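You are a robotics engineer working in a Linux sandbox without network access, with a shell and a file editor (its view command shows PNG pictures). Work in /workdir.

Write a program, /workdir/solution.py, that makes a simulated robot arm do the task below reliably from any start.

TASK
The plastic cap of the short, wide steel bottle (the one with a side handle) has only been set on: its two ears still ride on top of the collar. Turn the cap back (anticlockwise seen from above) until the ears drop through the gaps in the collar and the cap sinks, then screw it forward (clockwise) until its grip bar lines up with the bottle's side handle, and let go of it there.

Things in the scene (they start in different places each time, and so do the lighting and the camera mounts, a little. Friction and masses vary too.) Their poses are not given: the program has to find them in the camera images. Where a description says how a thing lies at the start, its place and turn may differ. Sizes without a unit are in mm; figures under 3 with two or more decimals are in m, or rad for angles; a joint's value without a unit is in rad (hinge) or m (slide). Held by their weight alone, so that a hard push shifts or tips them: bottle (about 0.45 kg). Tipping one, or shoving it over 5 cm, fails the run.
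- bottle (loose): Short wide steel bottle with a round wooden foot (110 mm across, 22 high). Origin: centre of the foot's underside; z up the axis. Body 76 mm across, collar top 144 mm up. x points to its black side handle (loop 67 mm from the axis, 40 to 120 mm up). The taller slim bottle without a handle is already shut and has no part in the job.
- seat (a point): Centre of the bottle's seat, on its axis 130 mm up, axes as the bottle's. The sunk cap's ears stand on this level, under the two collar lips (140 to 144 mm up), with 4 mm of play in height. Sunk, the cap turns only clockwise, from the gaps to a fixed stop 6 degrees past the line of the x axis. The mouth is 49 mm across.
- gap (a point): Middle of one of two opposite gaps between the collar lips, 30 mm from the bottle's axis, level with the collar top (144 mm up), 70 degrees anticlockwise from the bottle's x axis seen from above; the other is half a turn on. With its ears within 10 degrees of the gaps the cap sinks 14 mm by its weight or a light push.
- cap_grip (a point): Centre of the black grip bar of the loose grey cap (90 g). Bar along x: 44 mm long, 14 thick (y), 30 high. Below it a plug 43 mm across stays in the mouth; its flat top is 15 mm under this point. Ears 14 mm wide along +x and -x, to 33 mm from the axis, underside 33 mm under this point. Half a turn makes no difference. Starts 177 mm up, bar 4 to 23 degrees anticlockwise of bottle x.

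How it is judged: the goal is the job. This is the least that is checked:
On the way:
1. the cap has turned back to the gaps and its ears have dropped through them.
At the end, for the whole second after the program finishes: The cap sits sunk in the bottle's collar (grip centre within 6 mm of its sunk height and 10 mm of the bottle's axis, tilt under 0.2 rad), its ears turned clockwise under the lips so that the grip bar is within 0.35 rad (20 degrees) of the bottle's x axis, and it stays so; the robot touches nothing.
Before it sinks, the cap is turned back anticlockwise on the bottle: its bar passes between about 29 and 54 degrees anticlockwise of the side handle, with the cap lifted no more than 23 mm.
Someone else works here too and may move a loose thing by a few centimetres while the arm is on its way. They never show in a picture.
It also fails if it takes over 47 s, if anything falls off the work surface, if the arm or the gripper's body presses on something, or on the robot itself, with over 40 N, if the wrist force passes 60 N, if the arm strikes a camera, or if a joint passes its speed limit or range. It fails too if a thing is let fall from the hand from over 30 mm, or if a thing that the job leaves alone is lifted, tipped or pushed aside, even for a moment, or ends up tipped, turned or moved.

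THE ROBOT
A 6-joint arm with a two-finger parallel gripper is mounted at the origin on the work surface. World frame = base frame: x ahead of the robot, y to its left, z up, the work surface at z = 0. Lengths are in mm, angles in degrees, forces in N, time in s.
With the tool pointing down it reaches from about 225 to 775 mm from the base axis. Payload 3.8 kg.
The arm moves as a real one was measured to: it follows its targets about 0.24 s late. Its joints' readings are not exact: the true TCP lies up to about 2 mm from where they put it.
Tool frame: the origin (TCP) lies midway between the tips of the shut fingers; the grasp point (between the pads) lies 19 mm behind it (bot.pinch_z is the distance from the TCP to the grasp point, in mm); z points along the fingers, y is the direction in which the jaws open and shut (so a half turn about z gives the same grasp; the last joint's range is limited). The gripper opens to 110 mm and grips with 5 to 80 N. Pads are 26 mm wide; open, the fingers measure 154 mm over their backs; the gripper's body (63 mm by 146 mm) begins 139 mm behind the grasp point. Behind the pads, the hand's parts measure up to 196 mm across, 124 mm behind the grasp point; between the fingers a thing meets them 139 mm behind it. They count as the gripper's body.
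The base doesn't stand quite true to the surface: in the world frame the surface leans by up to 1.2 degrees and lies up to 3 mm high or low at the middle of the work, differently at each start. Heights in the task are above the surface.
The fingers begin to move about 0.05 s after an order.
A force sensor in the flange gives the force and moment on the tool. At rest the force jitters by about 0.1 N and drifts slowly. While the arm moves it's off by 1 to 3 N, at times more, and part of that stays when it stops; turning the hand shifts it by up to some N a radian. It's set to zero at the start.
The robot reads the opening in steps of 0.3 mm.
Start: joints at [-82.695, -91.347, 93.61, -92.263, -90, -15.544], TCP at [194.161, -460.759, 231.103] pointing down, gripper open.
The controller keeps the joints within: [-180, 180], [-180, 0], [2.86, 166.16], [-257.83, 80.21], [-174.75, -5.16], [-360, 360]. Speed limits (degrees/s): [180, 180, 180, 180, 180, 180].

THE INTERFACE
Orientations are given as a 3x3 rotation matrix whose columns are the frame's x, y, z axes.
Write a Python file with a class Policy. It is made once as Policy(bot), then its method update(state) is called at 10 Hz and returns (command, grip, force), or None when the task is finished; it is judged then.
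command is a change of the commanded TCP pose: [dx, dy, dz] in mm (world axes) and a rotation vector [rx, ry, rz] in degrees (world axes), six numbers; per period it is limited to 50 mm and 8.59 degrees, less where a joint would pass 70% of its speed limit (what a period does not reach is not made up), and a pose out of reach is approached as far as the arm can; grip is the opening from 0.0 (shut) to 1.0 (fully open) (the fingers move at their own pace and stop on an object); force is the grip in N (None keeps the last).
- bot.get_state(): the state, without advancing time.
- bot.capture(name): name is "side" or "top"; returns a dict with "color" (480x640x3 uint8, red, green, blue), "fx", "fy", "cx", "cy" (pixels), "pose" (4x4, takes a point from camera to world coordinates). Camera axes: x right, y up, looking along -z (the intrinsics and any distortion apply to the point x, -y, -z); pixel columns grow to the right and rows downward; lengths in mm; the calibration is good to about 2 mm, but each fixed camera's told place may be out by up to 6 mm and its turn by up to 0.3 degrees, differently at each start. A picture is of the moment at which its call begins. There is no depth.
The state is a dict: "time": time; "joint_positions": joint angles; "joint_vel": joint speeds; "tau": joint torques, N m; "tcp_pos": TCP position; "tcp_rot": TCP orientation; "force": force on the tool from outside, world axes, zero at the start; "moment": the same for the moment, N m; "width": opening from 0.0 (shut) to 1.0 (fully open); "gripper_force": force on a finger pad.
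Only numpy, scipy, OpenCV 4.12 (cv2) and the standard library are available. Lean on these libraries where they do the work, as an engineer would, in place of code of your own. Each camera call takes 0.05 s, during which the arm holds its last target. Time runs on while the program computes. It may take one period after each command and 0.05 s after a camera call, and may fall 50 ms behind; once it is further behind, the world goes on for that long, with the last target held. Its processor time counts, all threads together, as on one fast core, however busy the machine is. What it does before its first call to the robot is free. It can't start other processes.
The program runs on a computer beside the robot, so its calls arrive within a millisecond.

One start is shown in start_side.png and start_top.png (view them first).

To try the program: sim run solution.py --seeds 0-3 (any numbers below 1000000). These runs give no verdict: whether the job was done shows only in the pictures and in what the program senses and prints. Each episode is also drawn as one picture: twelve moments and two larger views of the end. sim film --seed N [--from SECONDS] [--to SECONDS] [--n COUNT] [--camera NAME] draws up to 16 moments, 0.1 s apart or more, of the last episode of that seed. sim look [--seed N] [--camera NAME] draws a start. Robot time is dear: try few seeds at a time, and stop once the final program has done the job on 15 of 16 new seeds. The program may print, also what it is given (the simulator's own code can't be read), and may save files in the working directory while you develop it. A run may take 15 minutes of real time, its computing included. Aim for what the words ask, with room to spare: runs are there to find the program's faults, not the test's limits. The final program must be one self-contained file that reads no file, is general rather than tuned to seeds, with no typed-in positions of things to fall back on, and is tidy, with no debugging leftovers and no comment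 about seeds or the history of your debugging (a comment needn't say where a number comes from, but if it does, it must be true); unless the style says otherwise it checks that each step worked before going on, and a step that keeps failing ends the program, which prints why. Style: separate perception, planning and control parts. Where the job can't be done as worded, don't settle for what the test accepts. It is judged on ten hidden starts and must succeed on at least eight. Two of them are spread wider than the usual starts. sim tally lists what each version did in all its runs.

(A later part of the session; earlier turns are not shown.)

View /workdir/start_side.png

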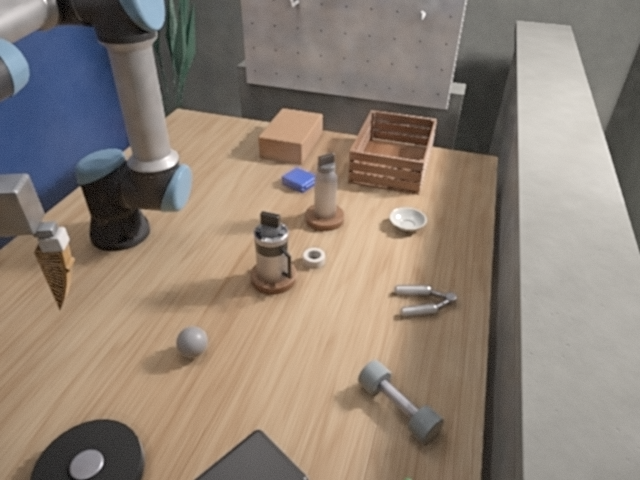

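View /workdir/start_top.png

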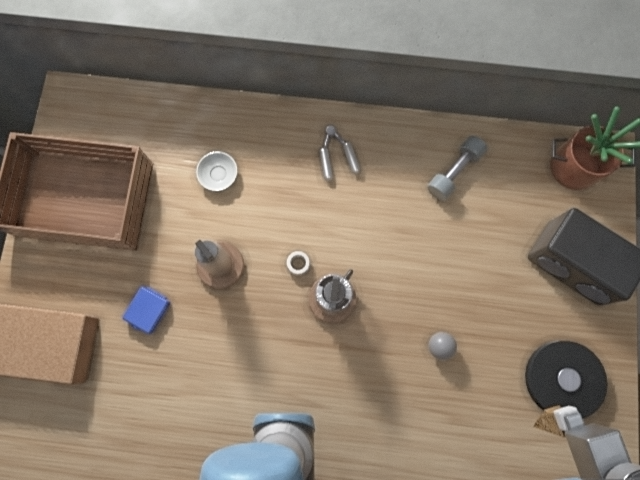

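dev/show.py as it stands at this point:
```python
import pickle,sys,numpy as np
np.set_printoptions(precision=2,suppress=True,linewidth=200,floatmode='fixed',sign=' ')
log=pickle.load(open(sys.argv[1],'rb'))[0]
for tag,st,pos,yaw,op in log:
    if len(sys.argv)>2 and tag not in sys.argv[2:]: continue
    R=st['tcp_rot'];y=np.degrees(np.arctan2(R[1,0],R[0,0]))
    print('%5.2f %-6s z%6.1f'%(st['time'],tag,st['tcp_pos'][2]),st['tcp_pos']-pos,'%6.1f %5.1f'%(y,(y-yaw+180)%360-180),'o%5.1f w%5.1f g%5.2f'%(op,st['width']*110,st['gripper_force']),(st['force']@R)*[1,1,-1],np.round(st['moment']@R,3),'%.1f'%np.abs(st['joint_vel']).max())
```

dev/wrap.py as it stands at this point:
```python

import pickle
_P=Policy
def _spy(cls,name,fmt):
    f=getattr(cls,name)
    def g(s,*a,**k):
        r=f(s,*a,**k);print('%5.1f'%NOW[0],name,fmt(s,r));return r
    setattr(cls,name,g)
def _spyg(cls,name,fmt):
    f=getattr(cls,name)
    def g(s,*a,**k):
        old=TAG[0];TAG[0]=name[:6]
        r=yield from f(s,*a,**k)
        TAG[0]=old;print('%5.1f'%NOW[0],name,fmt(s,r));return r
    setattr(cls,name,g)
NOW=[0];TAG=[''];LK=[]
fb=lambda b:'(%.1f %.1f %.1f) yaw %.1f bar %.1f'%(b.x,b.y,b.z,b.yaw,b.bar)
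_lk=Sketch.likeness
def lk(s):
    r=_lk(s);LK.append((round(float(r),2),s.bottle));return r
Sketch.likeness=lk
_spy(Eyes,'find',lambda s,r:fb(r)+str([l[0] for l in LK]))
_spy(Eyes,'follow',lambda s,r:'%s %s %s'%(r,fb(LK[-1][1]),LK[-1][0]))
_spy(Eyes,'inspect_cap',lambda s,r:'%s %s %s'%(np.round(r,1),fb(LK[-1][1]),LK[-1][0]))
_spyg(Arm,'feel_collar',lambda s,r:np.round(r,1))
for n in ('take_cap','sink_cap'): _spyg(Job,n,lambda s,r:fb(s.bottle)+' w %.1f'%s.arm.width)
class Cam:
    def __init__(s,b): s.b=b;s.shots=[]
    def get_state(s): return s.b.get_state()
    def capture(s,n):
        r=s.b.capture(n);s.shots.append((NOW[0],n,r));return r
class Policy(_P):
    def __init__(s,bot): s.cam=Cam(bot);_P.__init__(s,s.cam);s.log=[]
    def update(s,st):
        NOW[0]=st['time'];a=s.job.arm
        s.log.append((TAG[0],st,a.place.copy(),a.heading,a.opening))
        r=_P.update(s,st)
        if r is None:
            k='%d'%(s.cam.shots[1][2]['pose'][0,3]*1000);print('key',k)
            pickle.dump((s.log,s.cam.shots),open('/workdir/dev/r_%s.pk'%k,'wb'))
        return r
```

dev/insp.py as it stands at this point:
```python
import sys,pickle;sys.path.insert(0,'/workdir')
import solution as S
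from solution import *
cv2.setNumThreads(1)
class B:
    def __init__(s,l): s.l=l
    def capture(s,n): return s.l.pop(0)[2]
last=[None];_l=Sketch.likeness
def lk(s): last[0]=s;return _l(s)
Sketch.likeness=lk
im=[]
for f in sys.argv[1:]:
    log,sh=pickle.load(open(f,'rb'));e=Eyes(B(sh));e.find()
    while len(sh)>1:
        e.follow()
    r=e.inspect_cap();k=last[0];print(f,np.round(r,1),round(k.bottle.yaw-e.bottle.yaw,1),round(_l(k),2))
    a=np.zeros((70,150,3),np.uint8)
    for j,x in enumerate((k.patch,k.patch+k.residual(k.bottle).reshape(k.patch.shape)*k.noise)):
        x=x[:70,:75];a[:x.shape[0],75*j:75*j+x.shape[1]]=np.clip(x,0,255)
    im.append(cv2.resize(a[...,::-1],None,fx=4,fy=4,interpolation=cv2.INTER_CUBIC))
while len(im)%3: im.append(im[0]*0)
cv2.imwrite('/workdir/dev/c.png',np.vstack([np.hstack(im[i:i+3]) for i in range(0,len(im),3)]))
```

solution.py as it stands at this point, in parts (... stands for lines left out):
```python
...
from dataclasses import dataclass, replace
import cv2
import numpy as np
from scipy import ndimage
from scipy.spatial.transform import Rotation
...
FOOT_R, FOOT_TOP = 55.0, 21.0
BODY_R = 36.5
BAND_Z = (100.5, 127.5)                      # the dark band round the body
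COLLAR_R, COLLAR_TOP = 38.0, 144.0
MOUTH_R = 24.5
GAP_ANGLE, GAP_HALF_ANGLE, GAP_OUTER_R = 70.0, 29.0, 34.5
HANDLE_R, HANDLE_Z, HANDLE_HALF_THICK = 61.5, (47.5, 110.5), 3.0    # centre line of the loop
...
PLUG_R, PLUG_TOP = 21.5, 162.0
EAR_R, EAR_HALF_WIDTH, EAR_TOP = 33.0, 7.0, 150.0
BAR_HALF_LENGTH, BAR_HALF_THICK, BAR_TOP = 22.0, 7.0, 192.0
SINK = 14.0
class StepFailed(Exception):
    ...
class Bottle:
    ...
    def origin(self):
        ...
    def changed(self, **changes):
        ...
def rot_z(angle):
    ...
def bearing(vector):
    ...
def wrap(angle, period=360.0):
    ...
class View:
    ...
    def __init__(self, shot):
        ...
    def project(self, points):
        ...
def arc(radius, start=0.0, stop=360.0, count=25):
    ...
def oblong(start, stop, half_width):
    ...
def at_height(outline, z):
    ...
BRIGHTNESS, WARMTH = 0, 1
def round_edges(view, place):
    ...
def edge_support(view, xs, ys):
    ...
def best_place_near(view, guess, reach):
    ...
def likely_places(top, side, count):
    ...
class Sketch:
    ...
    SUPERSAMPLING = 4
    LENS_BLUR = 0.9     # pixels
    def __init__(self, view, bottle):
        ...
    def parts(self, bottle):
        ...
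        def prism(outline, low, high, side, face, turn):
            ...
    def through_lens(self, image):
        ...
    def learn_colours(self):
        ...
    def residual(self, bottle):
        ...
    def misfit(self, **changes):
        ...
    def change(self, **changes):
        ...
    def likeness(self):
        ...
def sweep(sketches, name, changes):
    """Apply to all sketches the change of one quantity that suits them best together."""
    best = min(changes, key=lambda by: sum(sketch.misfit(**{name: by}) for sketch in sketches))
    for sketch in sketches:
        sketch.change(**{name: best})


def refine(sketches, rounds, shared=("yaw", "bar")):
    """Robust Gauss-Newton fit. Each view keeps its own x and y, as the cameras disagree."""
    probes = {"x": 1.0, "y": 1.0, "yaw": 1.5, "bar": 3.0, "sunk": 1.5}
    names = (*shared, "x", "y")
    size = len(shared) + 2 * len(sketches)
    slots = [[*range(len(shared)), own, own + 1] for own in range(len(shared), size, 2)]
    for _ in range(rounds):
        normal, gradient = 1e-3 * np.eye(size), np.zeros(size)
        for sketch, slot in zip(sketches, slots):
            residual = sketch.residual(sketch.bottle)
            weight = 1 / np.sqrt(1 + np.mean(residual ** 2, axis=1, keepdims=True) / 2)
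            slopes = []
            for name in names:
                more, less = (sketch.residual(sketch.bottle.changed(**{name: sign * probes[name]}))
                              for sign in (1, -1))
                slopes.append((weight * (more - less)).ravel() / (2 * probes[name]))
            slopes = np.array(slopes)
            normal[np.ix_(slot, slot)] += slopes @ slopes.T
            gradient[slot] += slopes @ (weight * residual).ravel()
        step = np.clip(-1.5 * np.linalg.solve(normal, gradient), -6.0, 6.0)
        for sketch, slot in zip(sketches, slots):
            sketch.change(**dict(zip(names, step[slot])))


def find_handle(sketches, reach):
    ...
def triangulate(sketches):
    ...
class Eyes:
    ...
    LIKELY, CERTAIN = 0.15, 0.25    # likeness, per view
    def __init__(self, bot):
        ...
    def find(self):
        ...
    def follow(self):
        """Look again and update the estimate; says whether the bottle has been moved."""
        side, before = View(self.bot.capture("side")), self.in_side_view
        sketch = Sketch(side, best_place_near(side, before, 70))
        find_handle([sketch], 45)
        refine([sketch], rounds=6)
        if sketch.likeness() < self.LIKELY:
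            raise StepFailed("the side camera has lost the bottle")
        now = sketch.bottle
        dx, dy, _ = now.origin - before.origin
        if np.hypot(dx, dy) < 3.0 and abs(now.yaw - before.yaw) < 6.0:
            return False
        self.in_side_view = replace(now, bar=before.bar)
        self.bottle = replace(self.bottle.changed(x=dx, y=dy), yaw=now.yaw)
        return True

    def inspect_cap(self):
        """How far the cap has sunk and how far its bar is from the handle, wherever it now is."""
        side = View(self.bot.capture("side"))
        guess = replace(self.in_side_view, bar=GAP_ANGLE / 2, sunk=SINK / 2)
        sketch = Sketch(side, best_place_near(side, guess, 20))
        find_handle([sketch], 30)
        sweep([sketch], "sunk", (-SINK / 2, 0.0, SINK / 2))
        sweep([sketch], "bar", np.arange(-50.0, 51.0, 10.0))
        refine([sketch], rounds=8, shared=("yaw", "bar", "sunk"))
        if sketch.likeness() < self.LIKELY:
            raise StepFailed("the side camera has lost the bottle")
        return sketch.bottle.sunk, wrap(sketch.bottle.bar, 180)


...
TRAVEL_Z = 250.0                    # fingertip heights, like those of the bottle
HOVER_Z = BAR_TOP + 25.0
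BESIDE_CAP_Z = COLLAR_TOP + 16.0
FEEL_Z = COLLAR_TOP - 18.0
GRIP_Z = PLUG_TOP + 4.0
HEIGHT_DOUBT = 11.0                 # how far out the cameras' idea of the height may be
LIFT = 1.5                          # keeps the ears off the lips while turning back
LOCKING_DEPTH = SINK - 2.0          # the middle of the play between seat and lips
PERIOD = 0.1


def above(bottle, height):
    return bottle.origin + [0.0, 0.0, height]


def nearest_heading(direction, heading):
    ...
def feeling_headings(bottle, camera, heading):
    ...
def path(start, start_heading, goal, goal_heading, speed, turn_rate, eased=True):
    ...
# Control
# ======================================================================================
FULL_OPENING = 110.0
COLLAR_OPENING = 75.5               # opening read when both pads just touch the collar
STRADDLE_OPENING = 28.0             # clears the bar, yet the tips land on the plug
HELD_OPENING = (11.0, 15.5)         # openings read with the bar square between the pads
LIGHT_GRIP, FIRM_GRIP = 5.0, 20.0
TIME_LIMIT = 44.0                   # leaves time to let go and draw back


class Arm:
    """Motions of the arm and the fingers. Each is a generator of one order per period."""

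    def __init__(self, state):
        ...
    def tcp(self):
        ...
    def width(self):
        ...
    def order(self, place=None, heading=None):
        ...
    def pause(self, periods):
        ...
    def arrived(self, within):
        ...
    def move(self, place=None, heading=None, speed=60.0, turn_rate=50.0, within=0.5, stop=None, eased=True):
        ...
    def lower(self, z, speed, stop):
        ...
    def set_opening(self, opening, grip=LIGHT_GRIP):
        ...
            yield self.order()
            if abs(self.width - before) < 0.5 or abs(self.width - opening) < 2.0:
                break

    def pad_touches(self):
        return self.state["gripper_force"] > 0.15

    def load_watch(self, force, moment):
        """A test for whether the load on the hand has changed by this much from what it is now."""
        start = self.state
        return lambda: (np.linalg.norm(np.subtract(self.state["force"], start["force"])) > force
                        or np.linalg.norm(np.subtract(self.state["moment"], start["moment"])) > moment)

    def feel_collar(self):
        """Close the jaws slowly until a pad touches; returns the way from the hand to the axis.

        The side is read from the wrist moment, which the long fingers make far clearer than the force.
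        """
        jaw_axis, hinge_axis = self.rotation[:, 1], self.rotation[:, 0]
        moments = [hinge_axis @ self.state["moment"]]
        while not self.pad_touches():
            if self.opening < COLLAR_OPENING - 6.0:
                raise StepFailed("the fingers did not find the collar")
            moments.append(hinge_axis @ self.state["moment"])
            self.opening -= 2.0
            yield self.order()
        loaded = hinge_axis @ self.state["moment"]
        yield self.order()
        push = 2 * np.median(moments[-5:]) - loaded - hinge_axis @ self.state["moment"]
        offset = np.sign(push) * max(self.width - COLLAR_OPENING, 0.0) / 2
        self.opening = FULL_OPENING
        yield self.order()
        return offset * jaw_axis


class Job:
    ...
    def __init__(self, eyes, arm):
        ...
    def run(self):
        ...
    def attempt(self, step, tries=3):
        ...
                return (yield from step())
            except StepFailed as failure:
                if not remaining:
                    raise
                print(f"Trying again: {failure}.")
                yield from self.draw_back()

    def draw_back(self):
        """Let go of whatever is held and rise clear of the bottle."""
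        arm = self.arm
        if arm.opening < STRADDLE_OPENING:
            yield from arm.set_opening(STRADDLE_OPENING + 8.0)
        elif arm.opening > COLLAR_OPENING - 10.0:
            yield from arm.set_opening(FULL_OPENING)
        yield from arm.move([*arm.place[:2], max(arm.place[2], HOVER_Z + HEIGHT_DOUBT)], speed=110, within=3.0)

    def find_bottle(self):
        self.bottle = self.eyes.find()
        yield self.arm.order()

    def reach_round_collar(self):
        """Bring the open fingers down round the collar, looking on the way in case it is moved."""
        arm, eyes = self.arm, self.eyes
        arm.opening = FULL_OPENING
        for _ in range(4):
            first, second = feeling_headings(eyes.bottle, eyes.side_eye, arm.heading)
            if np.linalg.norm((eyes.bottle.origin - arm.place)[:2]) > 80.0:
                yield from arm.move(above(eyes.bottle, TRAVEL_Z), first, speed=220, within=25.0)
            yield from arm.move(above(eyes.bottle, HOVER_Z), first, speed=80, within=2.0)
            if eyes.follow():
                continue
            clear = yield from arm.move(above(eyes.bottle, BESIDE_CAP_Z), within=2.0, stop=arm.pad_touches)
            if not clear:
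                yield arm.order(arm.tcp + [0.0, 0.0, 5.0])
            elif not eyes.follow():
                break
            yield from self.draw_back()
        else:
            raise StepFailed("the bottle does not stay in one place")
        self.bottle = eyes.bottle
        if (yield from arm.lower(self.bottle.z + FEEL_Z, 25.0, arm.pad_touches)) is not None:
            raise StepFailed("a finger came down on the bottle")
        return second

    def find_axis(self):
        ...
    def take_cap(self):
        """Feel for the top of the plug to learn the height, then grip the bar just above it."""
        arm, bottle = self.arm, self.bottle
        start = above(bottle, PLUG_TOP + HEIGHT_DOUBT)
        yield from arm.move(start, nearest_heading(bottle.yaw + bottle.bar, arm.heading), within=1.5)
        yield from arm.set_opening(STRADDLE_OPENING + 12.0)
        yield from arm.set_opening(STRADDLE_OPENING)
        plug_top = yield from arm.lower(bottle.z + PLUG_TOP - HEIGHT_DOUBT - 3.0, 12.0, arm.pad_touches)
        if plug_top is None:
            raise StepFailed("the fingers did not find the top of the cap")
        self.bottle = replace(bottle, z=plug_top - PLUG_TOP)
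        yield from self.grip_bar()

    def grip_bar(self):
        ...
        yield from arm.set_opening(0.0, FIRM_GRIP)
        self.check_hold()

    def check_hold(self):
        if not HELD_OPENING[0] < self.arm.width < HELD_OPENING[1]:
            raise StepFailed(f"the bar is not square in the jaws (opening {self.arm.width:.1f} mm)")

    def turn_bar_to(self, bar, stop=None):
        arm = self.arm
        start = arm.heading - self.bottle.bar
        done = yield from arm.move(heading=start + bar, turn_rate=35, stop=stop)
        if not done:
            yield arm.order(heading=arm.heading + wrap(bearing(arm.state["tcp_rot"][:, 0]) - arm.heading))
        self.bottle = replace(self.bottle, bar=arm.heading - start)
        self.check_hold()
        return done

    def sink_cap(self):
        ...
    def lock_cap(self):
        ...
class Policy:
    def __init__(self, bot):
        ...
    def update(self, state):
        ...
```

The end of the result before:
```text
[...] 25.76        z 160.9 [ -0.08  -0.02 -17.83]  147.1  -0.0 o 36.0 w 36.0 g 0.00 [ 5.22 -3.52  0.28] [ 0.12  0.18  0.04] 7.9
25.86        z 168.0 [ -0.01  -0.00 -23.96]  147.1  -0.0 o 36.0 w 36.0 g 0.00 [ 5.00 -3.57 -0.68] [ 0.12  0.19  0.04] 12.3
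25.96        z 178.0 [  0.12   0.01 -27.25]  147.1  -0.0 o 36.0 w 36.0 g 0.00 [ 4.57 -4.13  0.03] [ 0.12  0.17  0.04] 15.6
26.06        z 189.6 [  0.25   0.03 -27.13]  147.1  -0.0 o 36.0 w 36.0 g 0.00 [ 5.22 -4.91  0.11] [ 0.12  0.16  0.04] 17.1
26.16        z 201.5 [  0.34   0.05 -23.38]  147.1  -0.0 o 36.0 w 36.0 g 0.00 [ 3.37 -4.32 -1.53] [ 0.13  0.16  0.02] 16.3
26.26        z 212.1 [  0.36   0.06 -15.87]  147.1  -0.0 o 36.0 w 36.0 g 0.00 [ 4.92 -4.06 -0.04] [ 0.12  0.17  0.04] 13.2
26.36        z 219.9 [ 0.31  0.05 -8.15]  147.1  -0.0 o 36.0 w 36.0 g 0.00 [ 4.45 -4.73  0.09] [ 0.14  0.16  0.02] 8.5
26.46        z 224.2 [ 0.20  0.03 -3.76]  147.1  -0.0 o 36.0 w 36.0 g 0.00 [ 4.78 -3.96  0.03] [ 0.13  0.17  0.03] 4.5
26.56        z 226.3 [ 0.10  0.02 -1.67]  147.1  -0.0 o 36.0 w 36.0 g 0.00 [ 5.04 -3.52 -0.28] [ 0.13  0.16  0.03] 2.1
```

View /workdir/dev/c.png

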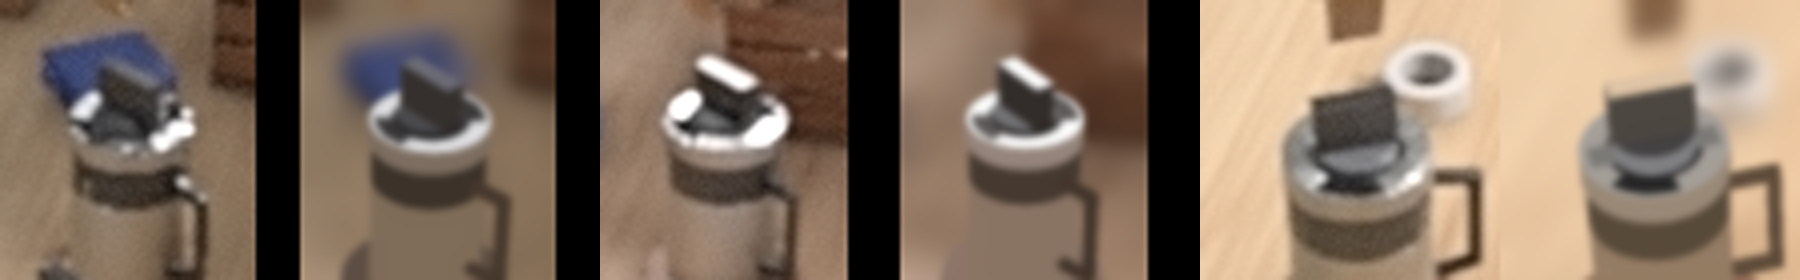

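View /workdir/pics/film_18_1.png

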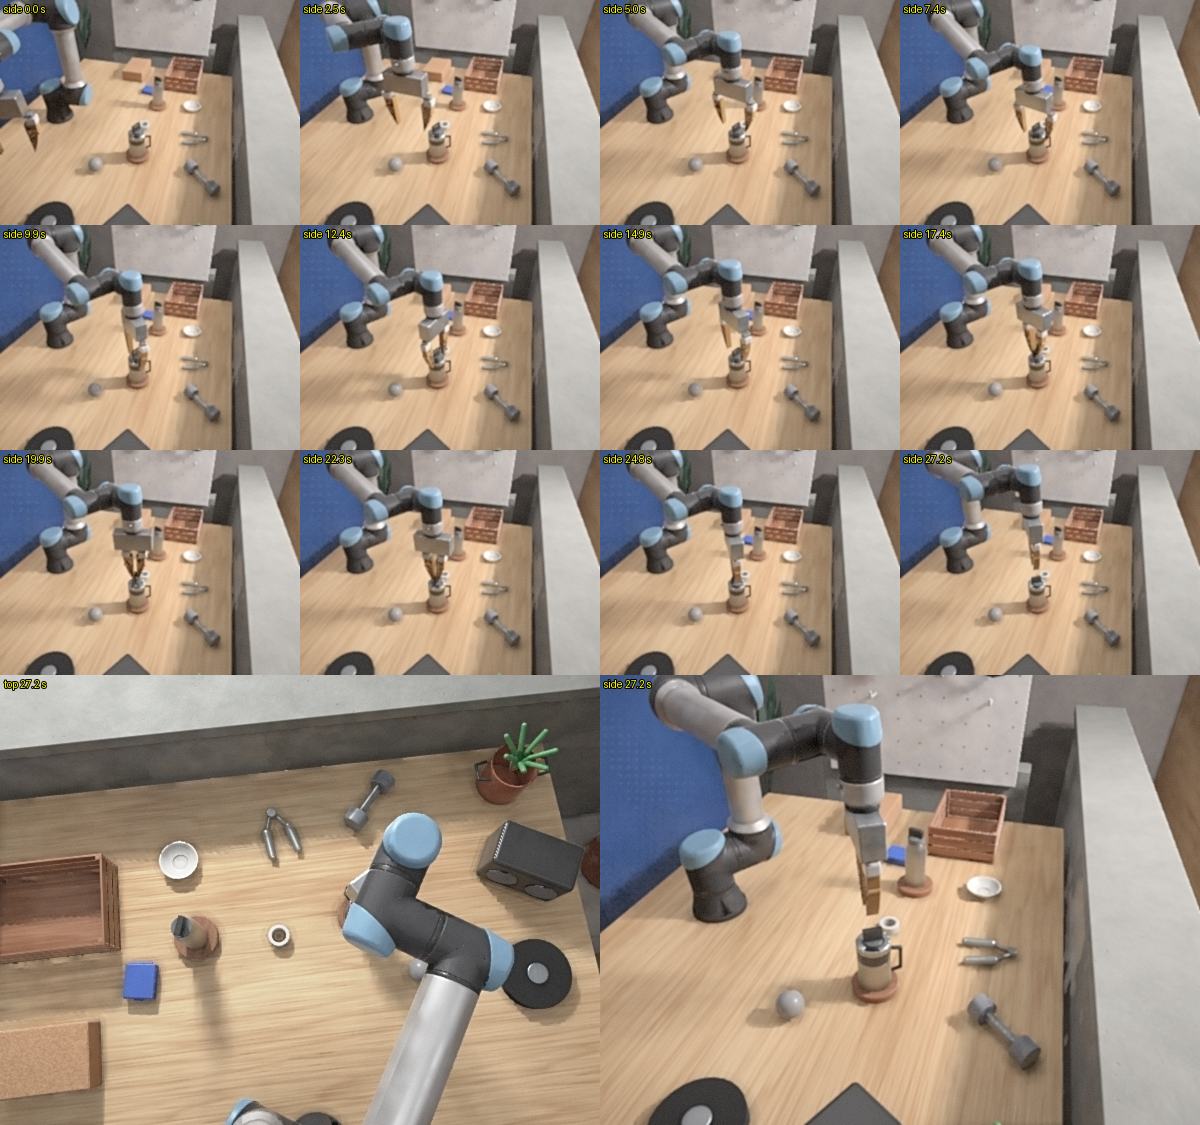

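```bash
cd /workdir; python3 - <<'E'
s=open('solution.py').read()
def rep(a,b):
    global s
    assert s.count(a)==1,a
    s=s.replace(a,b)
def between(a,b,new):
    global s
    i=s.index(a);j=s.index(b,i);s=s[:i]+new+s[j:]
between('    def inspect_cap','\n\n# =====','''    def inspect(self, bar_direction):
        """Whether the cap is sunk, and the angle from the handle to a bar left in this direction."""
        side, before = View(self.bot.capture("side")), self.in_side_view
        guess = replace(best_place_near(side, before, 20), bar=wrap(bar_direction - before.yaw, 180))
        sketches = [Sketch(side, replace(guess, sunk=sunk)) for sunk in (0.0, SINK)]
        for sketch in sketches:
            find_handle([sketch], 45)
            sketch.change(bar=before.yaw - sketch.bottle.yaw)
            refine([sketch], rounds=5)
        best = min(sketches, key=Sketch.misfit)
        if best.likeness() < self.LIKELY:
            raise StepFailed("the side camera has lost the bottle")
        return best.bottle.sunk == SINK, wrap(bar_direction - best.bottle.yaw, 180)
''')
rep('def refine(sketches, rounds, shared=("yaw", "bar")):','def refine(sketches, rounds):')
between('    probes = {','    for _ in range(rounds)','''    probes = {"yaw": 1.5, "bar": 3.0, "x": 1.0, "y": 1.0}
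    size = 2 + 2 * len(sketches)
    slots = [[0, 1, own, own + 1] for own in range(2, size, 2)]
''')
rep('''            for name in names:
                more, less = (sketch.residual(sketch.bottle.changed(**{name: sign * probes[name]}))
                              for sign in (1, -1))
                slopes.append((weight * (more - less)).ravel() / (2 * probes[name]))''','''            for name, probe in probes.items():
                more, less = (sketch.residual(sketch.bottle.changed(**{name: by})) for by in (probe, -probe))
                slopes.append((weight * (more - less)).ravel() / (2 * probe))''')
rep('zip(names, step[slot])','zip(probes, step[slot])')
rep('TIME_LIMIT = 44.0 ','TIME_LIMIT = 43.5 ')
between('    def load_watch','    def feel_collar','''    def load_watch(self):
        """A test for a new load on the hand. Good only while the hand doesn't turn, which shifts the sensor."""
        start = self.state
        return lambda: (np.linalg.norm(np.subtract(self.state["force"], start["force"])) > 6.0
                        or np.linalg.norm(np.subtract(self.state["moment"], start["moment"])) > 0.7)

    def touch_watch(self):
        """A test for the empty hand meeting anything."""
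        loaded = self.load_watch()
        return lambda: self.pad_touches() or loaded()

''')
between('    def draw_back','    def find_bottle','''    def draw_back(self):
        """Let go of whatever is held and rise clear of the bottle."""
        arm = self.arm
        yield from arm.set_opening(FULL_OPENING)
        yield from arm.move([*arm.place[:2], max(arm.place[2], HOVER_Z + HEIGHT_DOUBT)], speed=110, within=3.0)

''')
rep("        arm.opening = FULL_OPENING\n        for _ in range(4)","        for _ in range(4)")
rep("within=2.0, stop=arm.pad_touches)","within=2.0, stop=arm.touch_watch())")
rep("25.0, arm.pad_touches)","25.0, arm.touch_watch())")
rep("12.0, arm.pad_touches)","12.0, arm.touch_watch())")
rep("        yield from arm.set_opening(STRADDLE_OPENING + 12.0)\n","")
between('    def turn_bar_to','\n\nclass Policy','''    def turn_bar_to(self, bar):
        yield from self.arm.move(heading=self.arm.heading + bar - self.bottle.bar, turn_rate=35)
        self.bottle = replace(self.bottle, bar=bar)
        self.check_hold()

    def sink_cap(self):
        """Turn back to the gaps and lower the ears through them, trying to either side if they catch."""
        arm = self.arm
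        for miss in (0.0, 14.0, -14.0):
            yield from arm.move(above(self.bottle, GRIP_Z + LIFT), speed=20, within=1.0)
            yield from self.turn_bar_to(GAP_ANGLE + miss)
            caught = yield from arm.lower(self.bottle.z + GRIP_Z - LOCKING_DEPTH, 12.0, arm.load_watch())
            if caught is None:
                self.bottle = replace(self.bottle, bar=GAP_ANGLE, sunk=SINK)
                return
            print("The ears did not pass the gaps.")
        raise StepFailed("the cap does not sink")

    def lock_cap(self):
        """Turn forward to the handle, set the cap on its seat, let go and look at the result."""
        arm = self.arm
        for remaining in (1, 0):
            yield from arm.move(above(self.bottle, GRIP_Z - LOCKING_DEPTH), speed=10)
            yield from self.turn_bar_to(0.0)
            yield from arm.move(above(self.bottle, GRIP_Z - SINK + 0.7), speed=10)
            yield from self.draw_back()
            sunk, bar = self.eyes.inspect(arm.heading)
            if not sunk:
                raise StepFailed("the cap does not look sunk")
            if bar < IN_LINE:       # the stop keeps the bar from going too far the other way
                return
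            if remaining:
                print(f"Trying again: the bar is {bar:.0f} degrees short of the handle.")
                self.bottle = replace(self.bottle, bar=bar)
                yield from arm.move(above(self.bottle, GRIP_Z - SINK + 4.0), speed=80, within=2.0)
                yield from arm.set_opening(STRADDLE_OPENING)
                yield from self.grip_bar()
        raise StepFailed(f"the bar is still {bar:.0f} degrees short of the handle")
''')
rep("PERIOD = 0.1\n","IN_LINE = 8.0                       # the bar counts as in line with the handle within this angle\nPERIOD = 0.1\n")
open('solution.py','w').write(s)
w=open('dev/wrap.py').read().replace("'inspect_cap'","'inspect'");open('dev/wrap.py','w').write(w)
E
cat > dev/insp.py <<'E'
import sys,pickle;sys.path.insert(0,'/workdir')
import solution as S
from solution import *
cv2.setNumThreads(1)
class B:
    def __init__(s,l): s.l=l
    def capture(s,n): return s.l.pop(0)[2]
last=[None];_l=Sketch.likeness
def lk(s): last[0]=s;return _l(s)
Sketch.likeness=lk
_m=Sketch.misfit;M=[]
def mf(s,**k):
    r=_m(s,**k)
    if not k: M.append(round(float(r)))
    return r
Sketch.misfit=mf
im=[]
for f in sys.argv[1:]:
    log,sh=pickle.load(open(f,'rb'));e=Eyes(B(sh));e.find()
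    while len(sh)>1:
        prev=sh[0];e.follow()
    r=e.inspect(log[-1][3]);k=last[0]
    sh.append(prev);r2=e.inspect(e.bottle.yaw+e.bottle.bar)
    print(f,r,round(_l(k),2),'| before:',r2[0],M);M.clear()
    a=np.zeros((80,150,3),np.uint8)
    for j,x in enumerate((k.patch,k.patch+k.residual(k.bottle).reshape(k.patch.shape)*k.noise)):
        x=x[:80,:75];a[:x.shape[0],75*j:75*j+x.shape[1]]=np.clip(x,0,255)
    im.append(cv2.resize(a[...,::-1],None,fx=3,fy=3,interpolation=cv2.INTER_CUBIC))
while len(im)%4: im.append(im[0]*0)
cv2.imwrite('/workdir/dev/c.png',np.vstack([np.hstack(im[i:i+4]) for i in range(0,len(im),4)]))
E
python3 dev/insp.py dev/r_*.pk; cat solution.py dev/wrap.py > dev/trace.py; sim run dev/trace.py --seeds 4-8
```

```text
dev/r_773403.pk (True, np.float64(-0.41853538928893386)) 0.39 | before: False [2714, 2414, 2468, 2668]
dev/r_775137.pk (True, np.float64(0.577364933184981)) 0.54 | before: False [2729, 2300, 2531, 2936]
dev/r_805008.pk (True, np.float64(-0.41115101517013386)) 0.45 | before: False [2547, 2386, 3240, 3425]
seed 4: ran (28.17 s, 1.02 s of it while the program computed)
  peaks (forces smoothed over 0.04 s; joint_speed as a share of its limit): {'wrist_N': 6.19, 'joint_speed': 0.38}
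  printed:
      0.0 find (633.8 151.3 -0.7) yaw -29.3 bar 32.7[0.34, 0.55]
      5.3 follow False (635.0 149.5 0.0) yaw -30.8 bar 34.5 0.57
      6.8 follow False (635.0 149.4 0.0) yaw -30.4 bar 34.1 0.57
     10.4 feel_collar [3.2 0.9 0. ]
     14.6 feel_collar [ 0.1 -0.2 -0. ]
     18.8 take_cap (637.0 152.0 -0.1) yaw -29.3 bar 32.7 w 12.7
     22.1 sink_cap (637.0 152.0 -0.1) yaw -29.3 bar 70.0 w 12.7
     26.6 inspect [1.  1.6] (635.1 150.3 0.0) yaw -30.9 bar -1.9 0.61
    key 777593
seed 5: ran (27.6 s, 1.25 s of it while the program computed)
  peaks (forces smoothed over 0.04 s; joint_speed as a share of its limit): {'wrist_N': 10.96, 'joint_speed': 0.38}
  printed:
      0.0 find (557.9 -217.0 -1.2) yaw -14.0 bar 32.6[0.39, 0.42]
      3.9 follow False (558.7 -220.3 0.0) yaw -13.0 bar 30.0 0.4
      5.4 follow False (559.2 -221.0 0.0) yaw -13.4 bar 32.8 0.39
      9.3 feel_collar [1.1 0.7 0. ]
     13.5 feel_collar [ 0.1 -0.2 -0. ]
     18.2 take_cap (559.1 -216.6 -6.4) yaw -14.0 bar 32.6 w 12.7
     21.5 sink_cap (559.1 -216.6 -6.4) yaw -14.0 bar 70.0 w 12.7
     26.0 inspect [ 1.  -0.7] (557.9 -220.0 0.0) yaw -13.2 bar -8.7 0.41
    key 781586
seed 6: ran (28.49 s, 0.84 s of it while the program computed)
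  peaks (forces smoothed over 0.04 s; joint_speed as a share of its limit): {'wrist_N': 12.43, 'joint_speed': 0.38}
  printed:
      0.0 find (493.4 230.3 2.4) yaw -8.0 bar 25.3[0.09, 0.46]
      5.2 follow False (492.8 241.7 0.0) yaw -11.8 bar 29.0 0.46
      6.7 follow False (492.8 241.6 0.0) yaw -11.7 bar 27.4 0.46
     10.6 feel_collar [-0.2 -0.1 -0. ]
     14.8 feel_collar [ 0.1 -0.2 -0. ]
     19.1 take_cap (493.3 229.9 2.1) yaw -8.0 bar 25.3 w 12.7
     22.6 sink_cap (493.3 229.9 2.1) yaw -8.0 bar 70.0 w 12.7
     27.0 inspect [1.  3.3] (493.0 241.0 0.0) yaw -11.3 bar -10.3 0.4
    key 788016
seed 7: ran (27.44 s, 0.99 s of it while the program computed)
  peaks (forces smoothed over 0.04 s; joint_speed as a share of its limit): {'wrist_N': 13.41, 'joint_speed': 0.38}
  printed:
      0.0 find (456.9 -18.4 1.2) yaw -18.0 bar 31.6[0.26, 0.62]
      4.1 follow False (455.2 -15.0 0.0) yaw -17.9 bar 31.3 0.6
      5.6 follow False (455.2 -15.0 0.0) yaw -18.0 bar 31.6 0.58
      9.4 feel_collar [2.1 1.1 0. ]
     13.7 feel_collar [ 0. -0. -0.]
     18.1 take_cap (459.0 -17.3 -1.6) yaw -18.0 bar 31.6 w 12.7
     21.4 sink_cap (459.0 -17.3 -1.6) yaw -18.0 bar 70.0 w 12.7
     25.9 inspect [ 1.  -0.3] (455.0 -15.1 0.0) yaw -17.8 bar -5.2 0.54
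    key 759799
seed 8: ran (29.52 s, 0.77 s of it while the program computed)
  peaks (forces smoothed over 0.04 s; joint_speed as a share of its limit): {'wrist_N': 8.51, 'joint_speed': 0.38}
  printed:
      0.0 find (572.1 302.0 -1.0) yaw 20.4 bar 31.5[0.46, 0.59]
      5.5 follow False (572.6 297.3 0.0) yaw 18.6 bar 29.2 0.56
      7.0 follow False (572.1 298.0 0.0) yaw 19.6 bar 25.8 0.4
     10.9 feel_collar [-0.2  0.1 -0. ]
     14.7 feel_collar [ 1.8  4.  -0. ]
     20.2 take_cap (573.7 306.1 -2.7) yaw 20.4 bar 31.5 w 12.7
     23.5 sink_cap (573.7 306.1 -2.7) yaw 20.4 bar 70.0 w 12.7
     28.0 inspect [1.  0.9] (572.7 297.8 0.0) yaw 19.4 bar 8.6 0.43
    key 805417
seed 4 drawn, picture: /workdir/pics/film_23_4.png
seed 5 drawn, picture: /workdir/pics/film_23_5.png
seed 6 drawn, picture: /workdir/pics/film_23_6.png
seed 7 drawn, picture: /workdir/pics/film_23_7.png
seed 8 drawn, picture: /workdir/pics/film_23_8.png
5 run
```

```bash
cd /workdir; for k in 777593 788016 759799; do echo $k; python3 dev/show.py dev/r_$k.pk feel_c | awk '{print}' | cut -c1-140 | grep -E "o (8[0-8]|7[0-9])\.0" | cut -c1-7,52-; done
```

```text
777593
 9.92 f.0 o 88.0 w 88.7 g 0.00 [ 0.03  0.23  0.13] [-0.01  0.01  0.00] 0.1
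10.02 f.0 o 86.0 w 86.9 g 0.00 [ 0.06  0.24  0.11] [-0.00  0.01 -0.01] 0.1
10.12 f.0 o 84.0 w 84.7 g 0.00 [ 0.12  0.33  0.14] [-0.01 -0.00 -0.01] 0.1
10.22 f.0 o 82.0 w 82.9 g 0.32 [ 0.26  0.90  0.24] [-0.21  0.00 -0.01] 0.3
10.32 f.0 o 82.0 w 82.1 g 0.68 [ 0.20  1.48 -0.13] [-0.45  0.01 -0.00] 0.1
13.82 f.0 o 88.0 w 88.7 g 0.00 [-5.88 -3.08  0.21] [ 0.10 -0.19  0.07] 0.1
13.92 f.0 o 86.0 w 86.9 g 0.00 [-5.88 -3.14  0.50] [ 0.10 -0.18  0.06] 0.1
14.02 f.0 o 84.0 w 84.7 g 0.00 [-6.01 -3.19  0.47] [ 0.11 -0.19  0.07] 0.1
14.12 f.0 o 82.0 w 82.9 g 0.00 [-5.92 -3.16  0.24] [ 0.09 -0.19  0.07] 0.0
14.22 f.0 o 80.0 w 80.8 g 0.00 [-5.83 -3.10  0.32] [ 0.09 -0.20  0.07] 0.1
14.32 f.0 o 78.0 w 78.9 g 0.00 [-6.13 -3.05  0.18] [ 0.09 -0.18  0.07] 0.1
14.42 f.0 o 76.0 w 76.8 g 0.56 [-6.26 -4.31  0.03] [ 0.50 -0.18  0.08] 0.0
14.52 f.0 o 76.0 w 76.0 g 0.70 [-6.06 -4.39  0.16] [ 0.55 -0.20  0.08] 0.1
788016
 9.79 f.0 o 88.0 w 88.7 g 0.00 [ 1.40 -1.20  0.45] [ 0.01  0.04 -0.02] 0.1
 9.89 f.0 o 86.0 w 86.9 g 0.00 [ 1.65 -1.12  0.35] [ 0.02  0.04 -0.03] 0.0
 9.99 f.0 o 84.0 w 84.7 g 0.00 [ 1.61 -0.96  0.49] [ 0.02  0.03 -0.04] 0.1
10.09 f.0 o 82.0 w 82.9 g 0.00 [ 1.73 -1.15  0.48] [ 0.02  0.03 -0.02] 0.1
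10.19 f.0 o 80.0 w 80.8 g 0.00 [ 1.55 -1.08  0.65] [ 0.01  0.04 -0.02] 0.1
10.29 f.0 o 78.0 w 78.9 g 0.00 [ 1.50 -0.92  0.30] [ 0.00  0.05 -0.01] 0.0
10.39 f.0 o 76.0 w 76.8 g 0.70 [ 1.64 -2.79  0.11] [ 0.49  0.05 -0.01] 0.5
10.49 f.0 o 76.0 w 76.0 g 0.57 [ 1.61 -2.18  0.54] [ 0.41  0.04 -0.02] 0.1
13.99 f.0 o 88.0 w 88.7 g 0.00 [ 9.37  1.24 -0.10] [-0.04  0.29 -0.31] 0.1
14.09 f.0 o 86.0 w 86.9 g 0.00 [ 9.34  1.31 -0.32] [-0.04  0.27 -0.29] 0.2
14.19 f.0 o 84.0 w 84.7 g 0.00 [ 9.45  1.38 -0.29] [-0.04  0.28 -0.30] 0.1
14.29 f.0 o 82.0 w 82.9 g 0.00 [ 9.48  1.37 -0.19] [-0.04  0.29 -0.29] 0.1
14.39 f.0 o 80.0 w 80.8 g 0.00 [ 9.31  1.33 -0.14] [-0.04  0.26 -0.29] 0.1
14.49 f.0 o 78.0 w 78.9 g 0.00 [ 9.33  1.16  0.04] [-0.04  0.28 -0.29] 0.1
14.59 f.0 o 76.0 w 76.8 g 0.42 [ 9.31  0.52  0.01] [ 0.26  0.28 -0.29] 0.0
14.69 f.0 o 76.0 w 76.0 g 0.53 [ 9.59  0.41  0.08] [ 0.28  0.28 -0.29] 0.1
759799
 8.80 f.0 o 88.0 w 88.7 g 0.00 [ 0.41  0.10  0.26] [-0.01  0.02  0.00] 0.1
 8.90 f.0 o 86.0 w 86.9 g 0.00 [ 0.37 -0.03  0.44] [ 0.01  0.01 -0.00] 0.1
 9.00 f.0 o 84.0 w 84.7 g 0.00 [ 0.37  0.07  0.53] [ 0.01  0.01  0.01] 0.1
 9.10 f.0 o 82.0 w 82.9 g 0.00 [ 0.16  0.13  0.28] [ 0.01  0.01 -0.00] 0.1
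 9.20 f.0 o 80.0 w 80.8 g 0.48 [ 0.33  1.13  0.33] [-0.30  0.02 -0.00] 0.3
 9.30 f.0 o 80.0 w 80.2 g 0.50 [ 0.23  0.94  0.31] [-0.32  0.00  0.01] 0.1
12.80 f.0 o 88.0 w 88.7 g 0.00 [ 3.86  3.21 -0.06] [-0.09  0.09  0.06] 0.1
12.90 f.0 o 86.0 w 86.9 g 0.00 [ 3.76  3.12 -0.06] [-0.09  0.09  0.07] 0.1
13.00 f.0 o 84.0 w 84.7 g 0.00 [ 3.77  3.00  0.09] [-0.08  0.10  0.05] 0.1
13.10 f.0 o 82.0 w 82.9 g 0.00 [ 4.10  3.16 -0.18] [-0.07  0.09  0.07] 0.1
13.20 f.0 o 80.0 w 80.8 g 0.00 [ 3.85  3.12  0.02] [-0.08  0.09  0.05] 0.1
13.30 f.0 o 78.0 w 78.9 g 0.00 [ 3.81  3.22  0.09] [-0.09  0.09  0.06] 0.1
13.40 f.0 o 76.0 w 76.8 g 0.10 [ 4.02  2.95  0.01] [-0.02  0.08  0.06] 0.2
13.50 f.0 o 74.0 w 74.9 g 2.95 [ 3.66  2.91  0.12] [ 0.03  0.09  0.06] 0.1
13.60 f.0 o 74.0 w 74.4 g 5.00 [ 3.92  2.48  0.27] [ 0.10  0.10  0.07] 0.1
```

```bash
cd /workdir; python3 - <<'E'
s=open('solution.py').read()
def rep(a,b):
    global s
    assert s.count(a)==1,a
    s=s.replace(a,b)
rep("if np.hypot(dx, dy) < 3.0 and abs(now.yaw - before.yaw) < 6.0:","if np.hypot(dx, dy) < 3.0:")
rep('''    def inspect(self''','''    def still_there(self):
        """A quick, rough check on the bottle's place that stands the fingers being in the picture."""
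        side, before = View(self.bot.capture("side")), self.in_side_view
        return np.linalg.norm(best_place_near(side, before, 60).origin - before.origin) < 9.0

    def inspect(self''')
rep("elif not eyes.follow():","elif eyes.still_there():")
open('solution.py','w').write(s)
w=open('dev/wrap.py').read().replace("_spyg(Arm","_spy(Eyes,'still_there',lambda s,r:r)\n_spyg(Arm");open('dev/wrap.py','w').write(w)
E
cat > dev/fault.py <<'E'

_find=Eyes.find;_fol=Eyes.follow
MODE=[None]
def find(s):
    _find(s);k=int(s.side_eye[0]*1000);MODE[0]={778259:'move',796710:'yaw+',785087:'yaw-',781491:'late'}[k];print('FAULT',MODE[0])
    if MODE[0]=='move':
        s.bottle=s.bottle.changed(x=30,y=-30,yaw=12);s.in_side_view=s.in_side_view.changed(x=30,y=-30,yaw=12)
    if MODE[0]=='yaw+': s.bottle=s.bottle.changed(yaw=17,bar=-17)
    if MODE[0]=='yaw-': s.bottle=s.bottle.changed(yaw=-17,bar=17)
    if MODE[0]=='late': s.bottle=s.bottle.changed(x=22,y=8);s.in_side_view=s.in_side_view.changed(x=22,y=8);s.skip=True
    return s.bottle
def follow(s):
    if getattr(s,'skip',False):
        s.skip=False;s.still_there=lambda:(s.__dict__.pop('still_there'),True)[1];return False
    return _fol(s)
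Eyes.find=find;Eyes.follow=follow
E
cat solution.py dev/wrap.py dev/fault.py > dev/trace_f.py; sim run dev/trace_f.py --seeds 9-12
```

```text
seed 9: ran (29.75 s, 1.25 s of it while the program computed)
  peaks (forces smoothed over 0.04 s; joint_speed as a share of its limit): {'wrist_N': 7.57, 'joint_speed': 0.38}
  printed:
      0.0 find (477.8 13.6 0.5) yaw 19.8 bar 23.7[0.37, 0.46]
    FAULT move
      4.5 follow True (473.2 11.6 0.0) yaw 20.9 bar 28.2 0.46
      5.7 follow False (473.3 12.0 0.0) yaw 20.4 bar 25.2 0.45
      7.2 still_there True
     11.0 feel_collar [ 0.2 -0.1  0. ]
     15.1 feel_collar [-0.5 -1.2  0. ]
     20.2 take_cap (477.9 11.7 -1.3) yaw 20.9 bar 23.7 w 12.7
     23.8 sink_cap (477.9 11.7 -1.3) yaw 20.9 bar 70.0 w 12.7
     28.2 inspect [1.  1.4] (472.4 12.9 0.0) yaw 19.5 bar 3.1 0.44
    key 778259
seed 10: ran (32.11 s, 0.96 s of it while the program computed)
  peaks (forces smoothed over 0.04 s; joint_speed as a share of its limit): {'wrist_N': 12.99, 'joint_speed': 0.38}
  printed:
      0.0 find (507.4 59.9 2.5) yaw -23.6 bar 36.0[0.23, 0.65]
    FAULT yaw+
      4.6 follow False (506.3 70.0 0.0) yaw -24.6 bar 36.8 0.56
      6.1 still_there True
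      9.9 feel_collar [-0.2 -0.2 -0. ]
     13.7 feel_collar [ 2.7 -3.4 -0. ]
     18.5 take_cap (509.9 56.3 0.8) yaw -6.6 bar 19.0 w 12.7
    The ears did not pass the gaps.
    The ears did not pass the gaps.
     26.1 sink_cap (509.9 56.3 0.8) yaw -6.6 bar 70.0 w 12.7
     30.5 inspect [1.  3.1] (505.9 69.7 0.0) yaw -23.7 bar -5.3 0.52
    key 796710
seed 11: ran (30.07 s, 1.02 s of it while the program computed)
  peaks (forces smoothed over 0.04 s; joint_speed as a share of its limit): {'wrist_N': 14.25, 'joint_speed': 0.38}
  printed:
      0.0 find (418.2 251.7 -1.3) yaw -32.2 bar 37.2[0.34, 0.5]
    FAULT yaw-
      5.3 follow False (421.8 248.2 0.0) yaw -31.0 bar 40.7 0.43
      6.8 still_there True
     10.2 feel_collar [ 4.3 -0.3  0. ]
     14.4 feel_collar [0.  0.2 0. ]
     19.2 take_cap (422.5 251.6 -7.5) yaw -49.2 bar 54.2 w 12.7
    The ears did not pass the gaps.
     24.0 sink_cap (422.5 251.6 -7.5) yaw -49.2 bar 70.0 w 12.7
     28.5 inspect [ 1.  -1.5] (421.2 247.8 0.0) yaw -33.7 bar -12.1 0.4
    key 785087
seed 12: ran (31.95 s, 1.15 s of it while the program computed)
  peaks (forces smoothed over 0.04 s; joint_speed as a share of its limit): {'wrist_N': 12.17, 'joint_speed': 0.38}
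  printed:
      0.0 find (429.6 -160.9 -0.8) yaw -21.1 bar 28.2[0.37, 0.4]
    FAULT late
    Trying again: a finger came down on the bottle.
      8.0 follow True (428.1 -164.3 0.0) yaw -20.9 bar 29.9 0.39
      8.9 follow False (428.1 -164.3 0.0) yaw -20.9 bar 30.1 0.38
     10.4 still_there True
     14.2 feel_collar [1.2 0.5 0. ]
     18.0 feel_collar [ 1.8 -4.  -0. ]
     22.6 take_cap (432.4 -164.5 -0.2) yaw -20.9 bar 28.2 w 12.7
     26.0 sink_cap (432.4 -164.5 -0.2) yaw -20.9 bar 70.0 w 12.4
     30.4 inspect [ 1.  -0.3] (427.6 -164.1 0.0) yaw -20.7 bar -4.9 0.37
    key 781491
seed 9 drawn, picture: /workdir/pics/film_27_9.png
seed 10 drawn, picture: /workdir/pics/film_27_10.png
seed 11 drawn, picture: /workdir/pics/film_27_11.png
seed 12 drawn, picture: /workdir/pics/film_27_12.png
4 run
```

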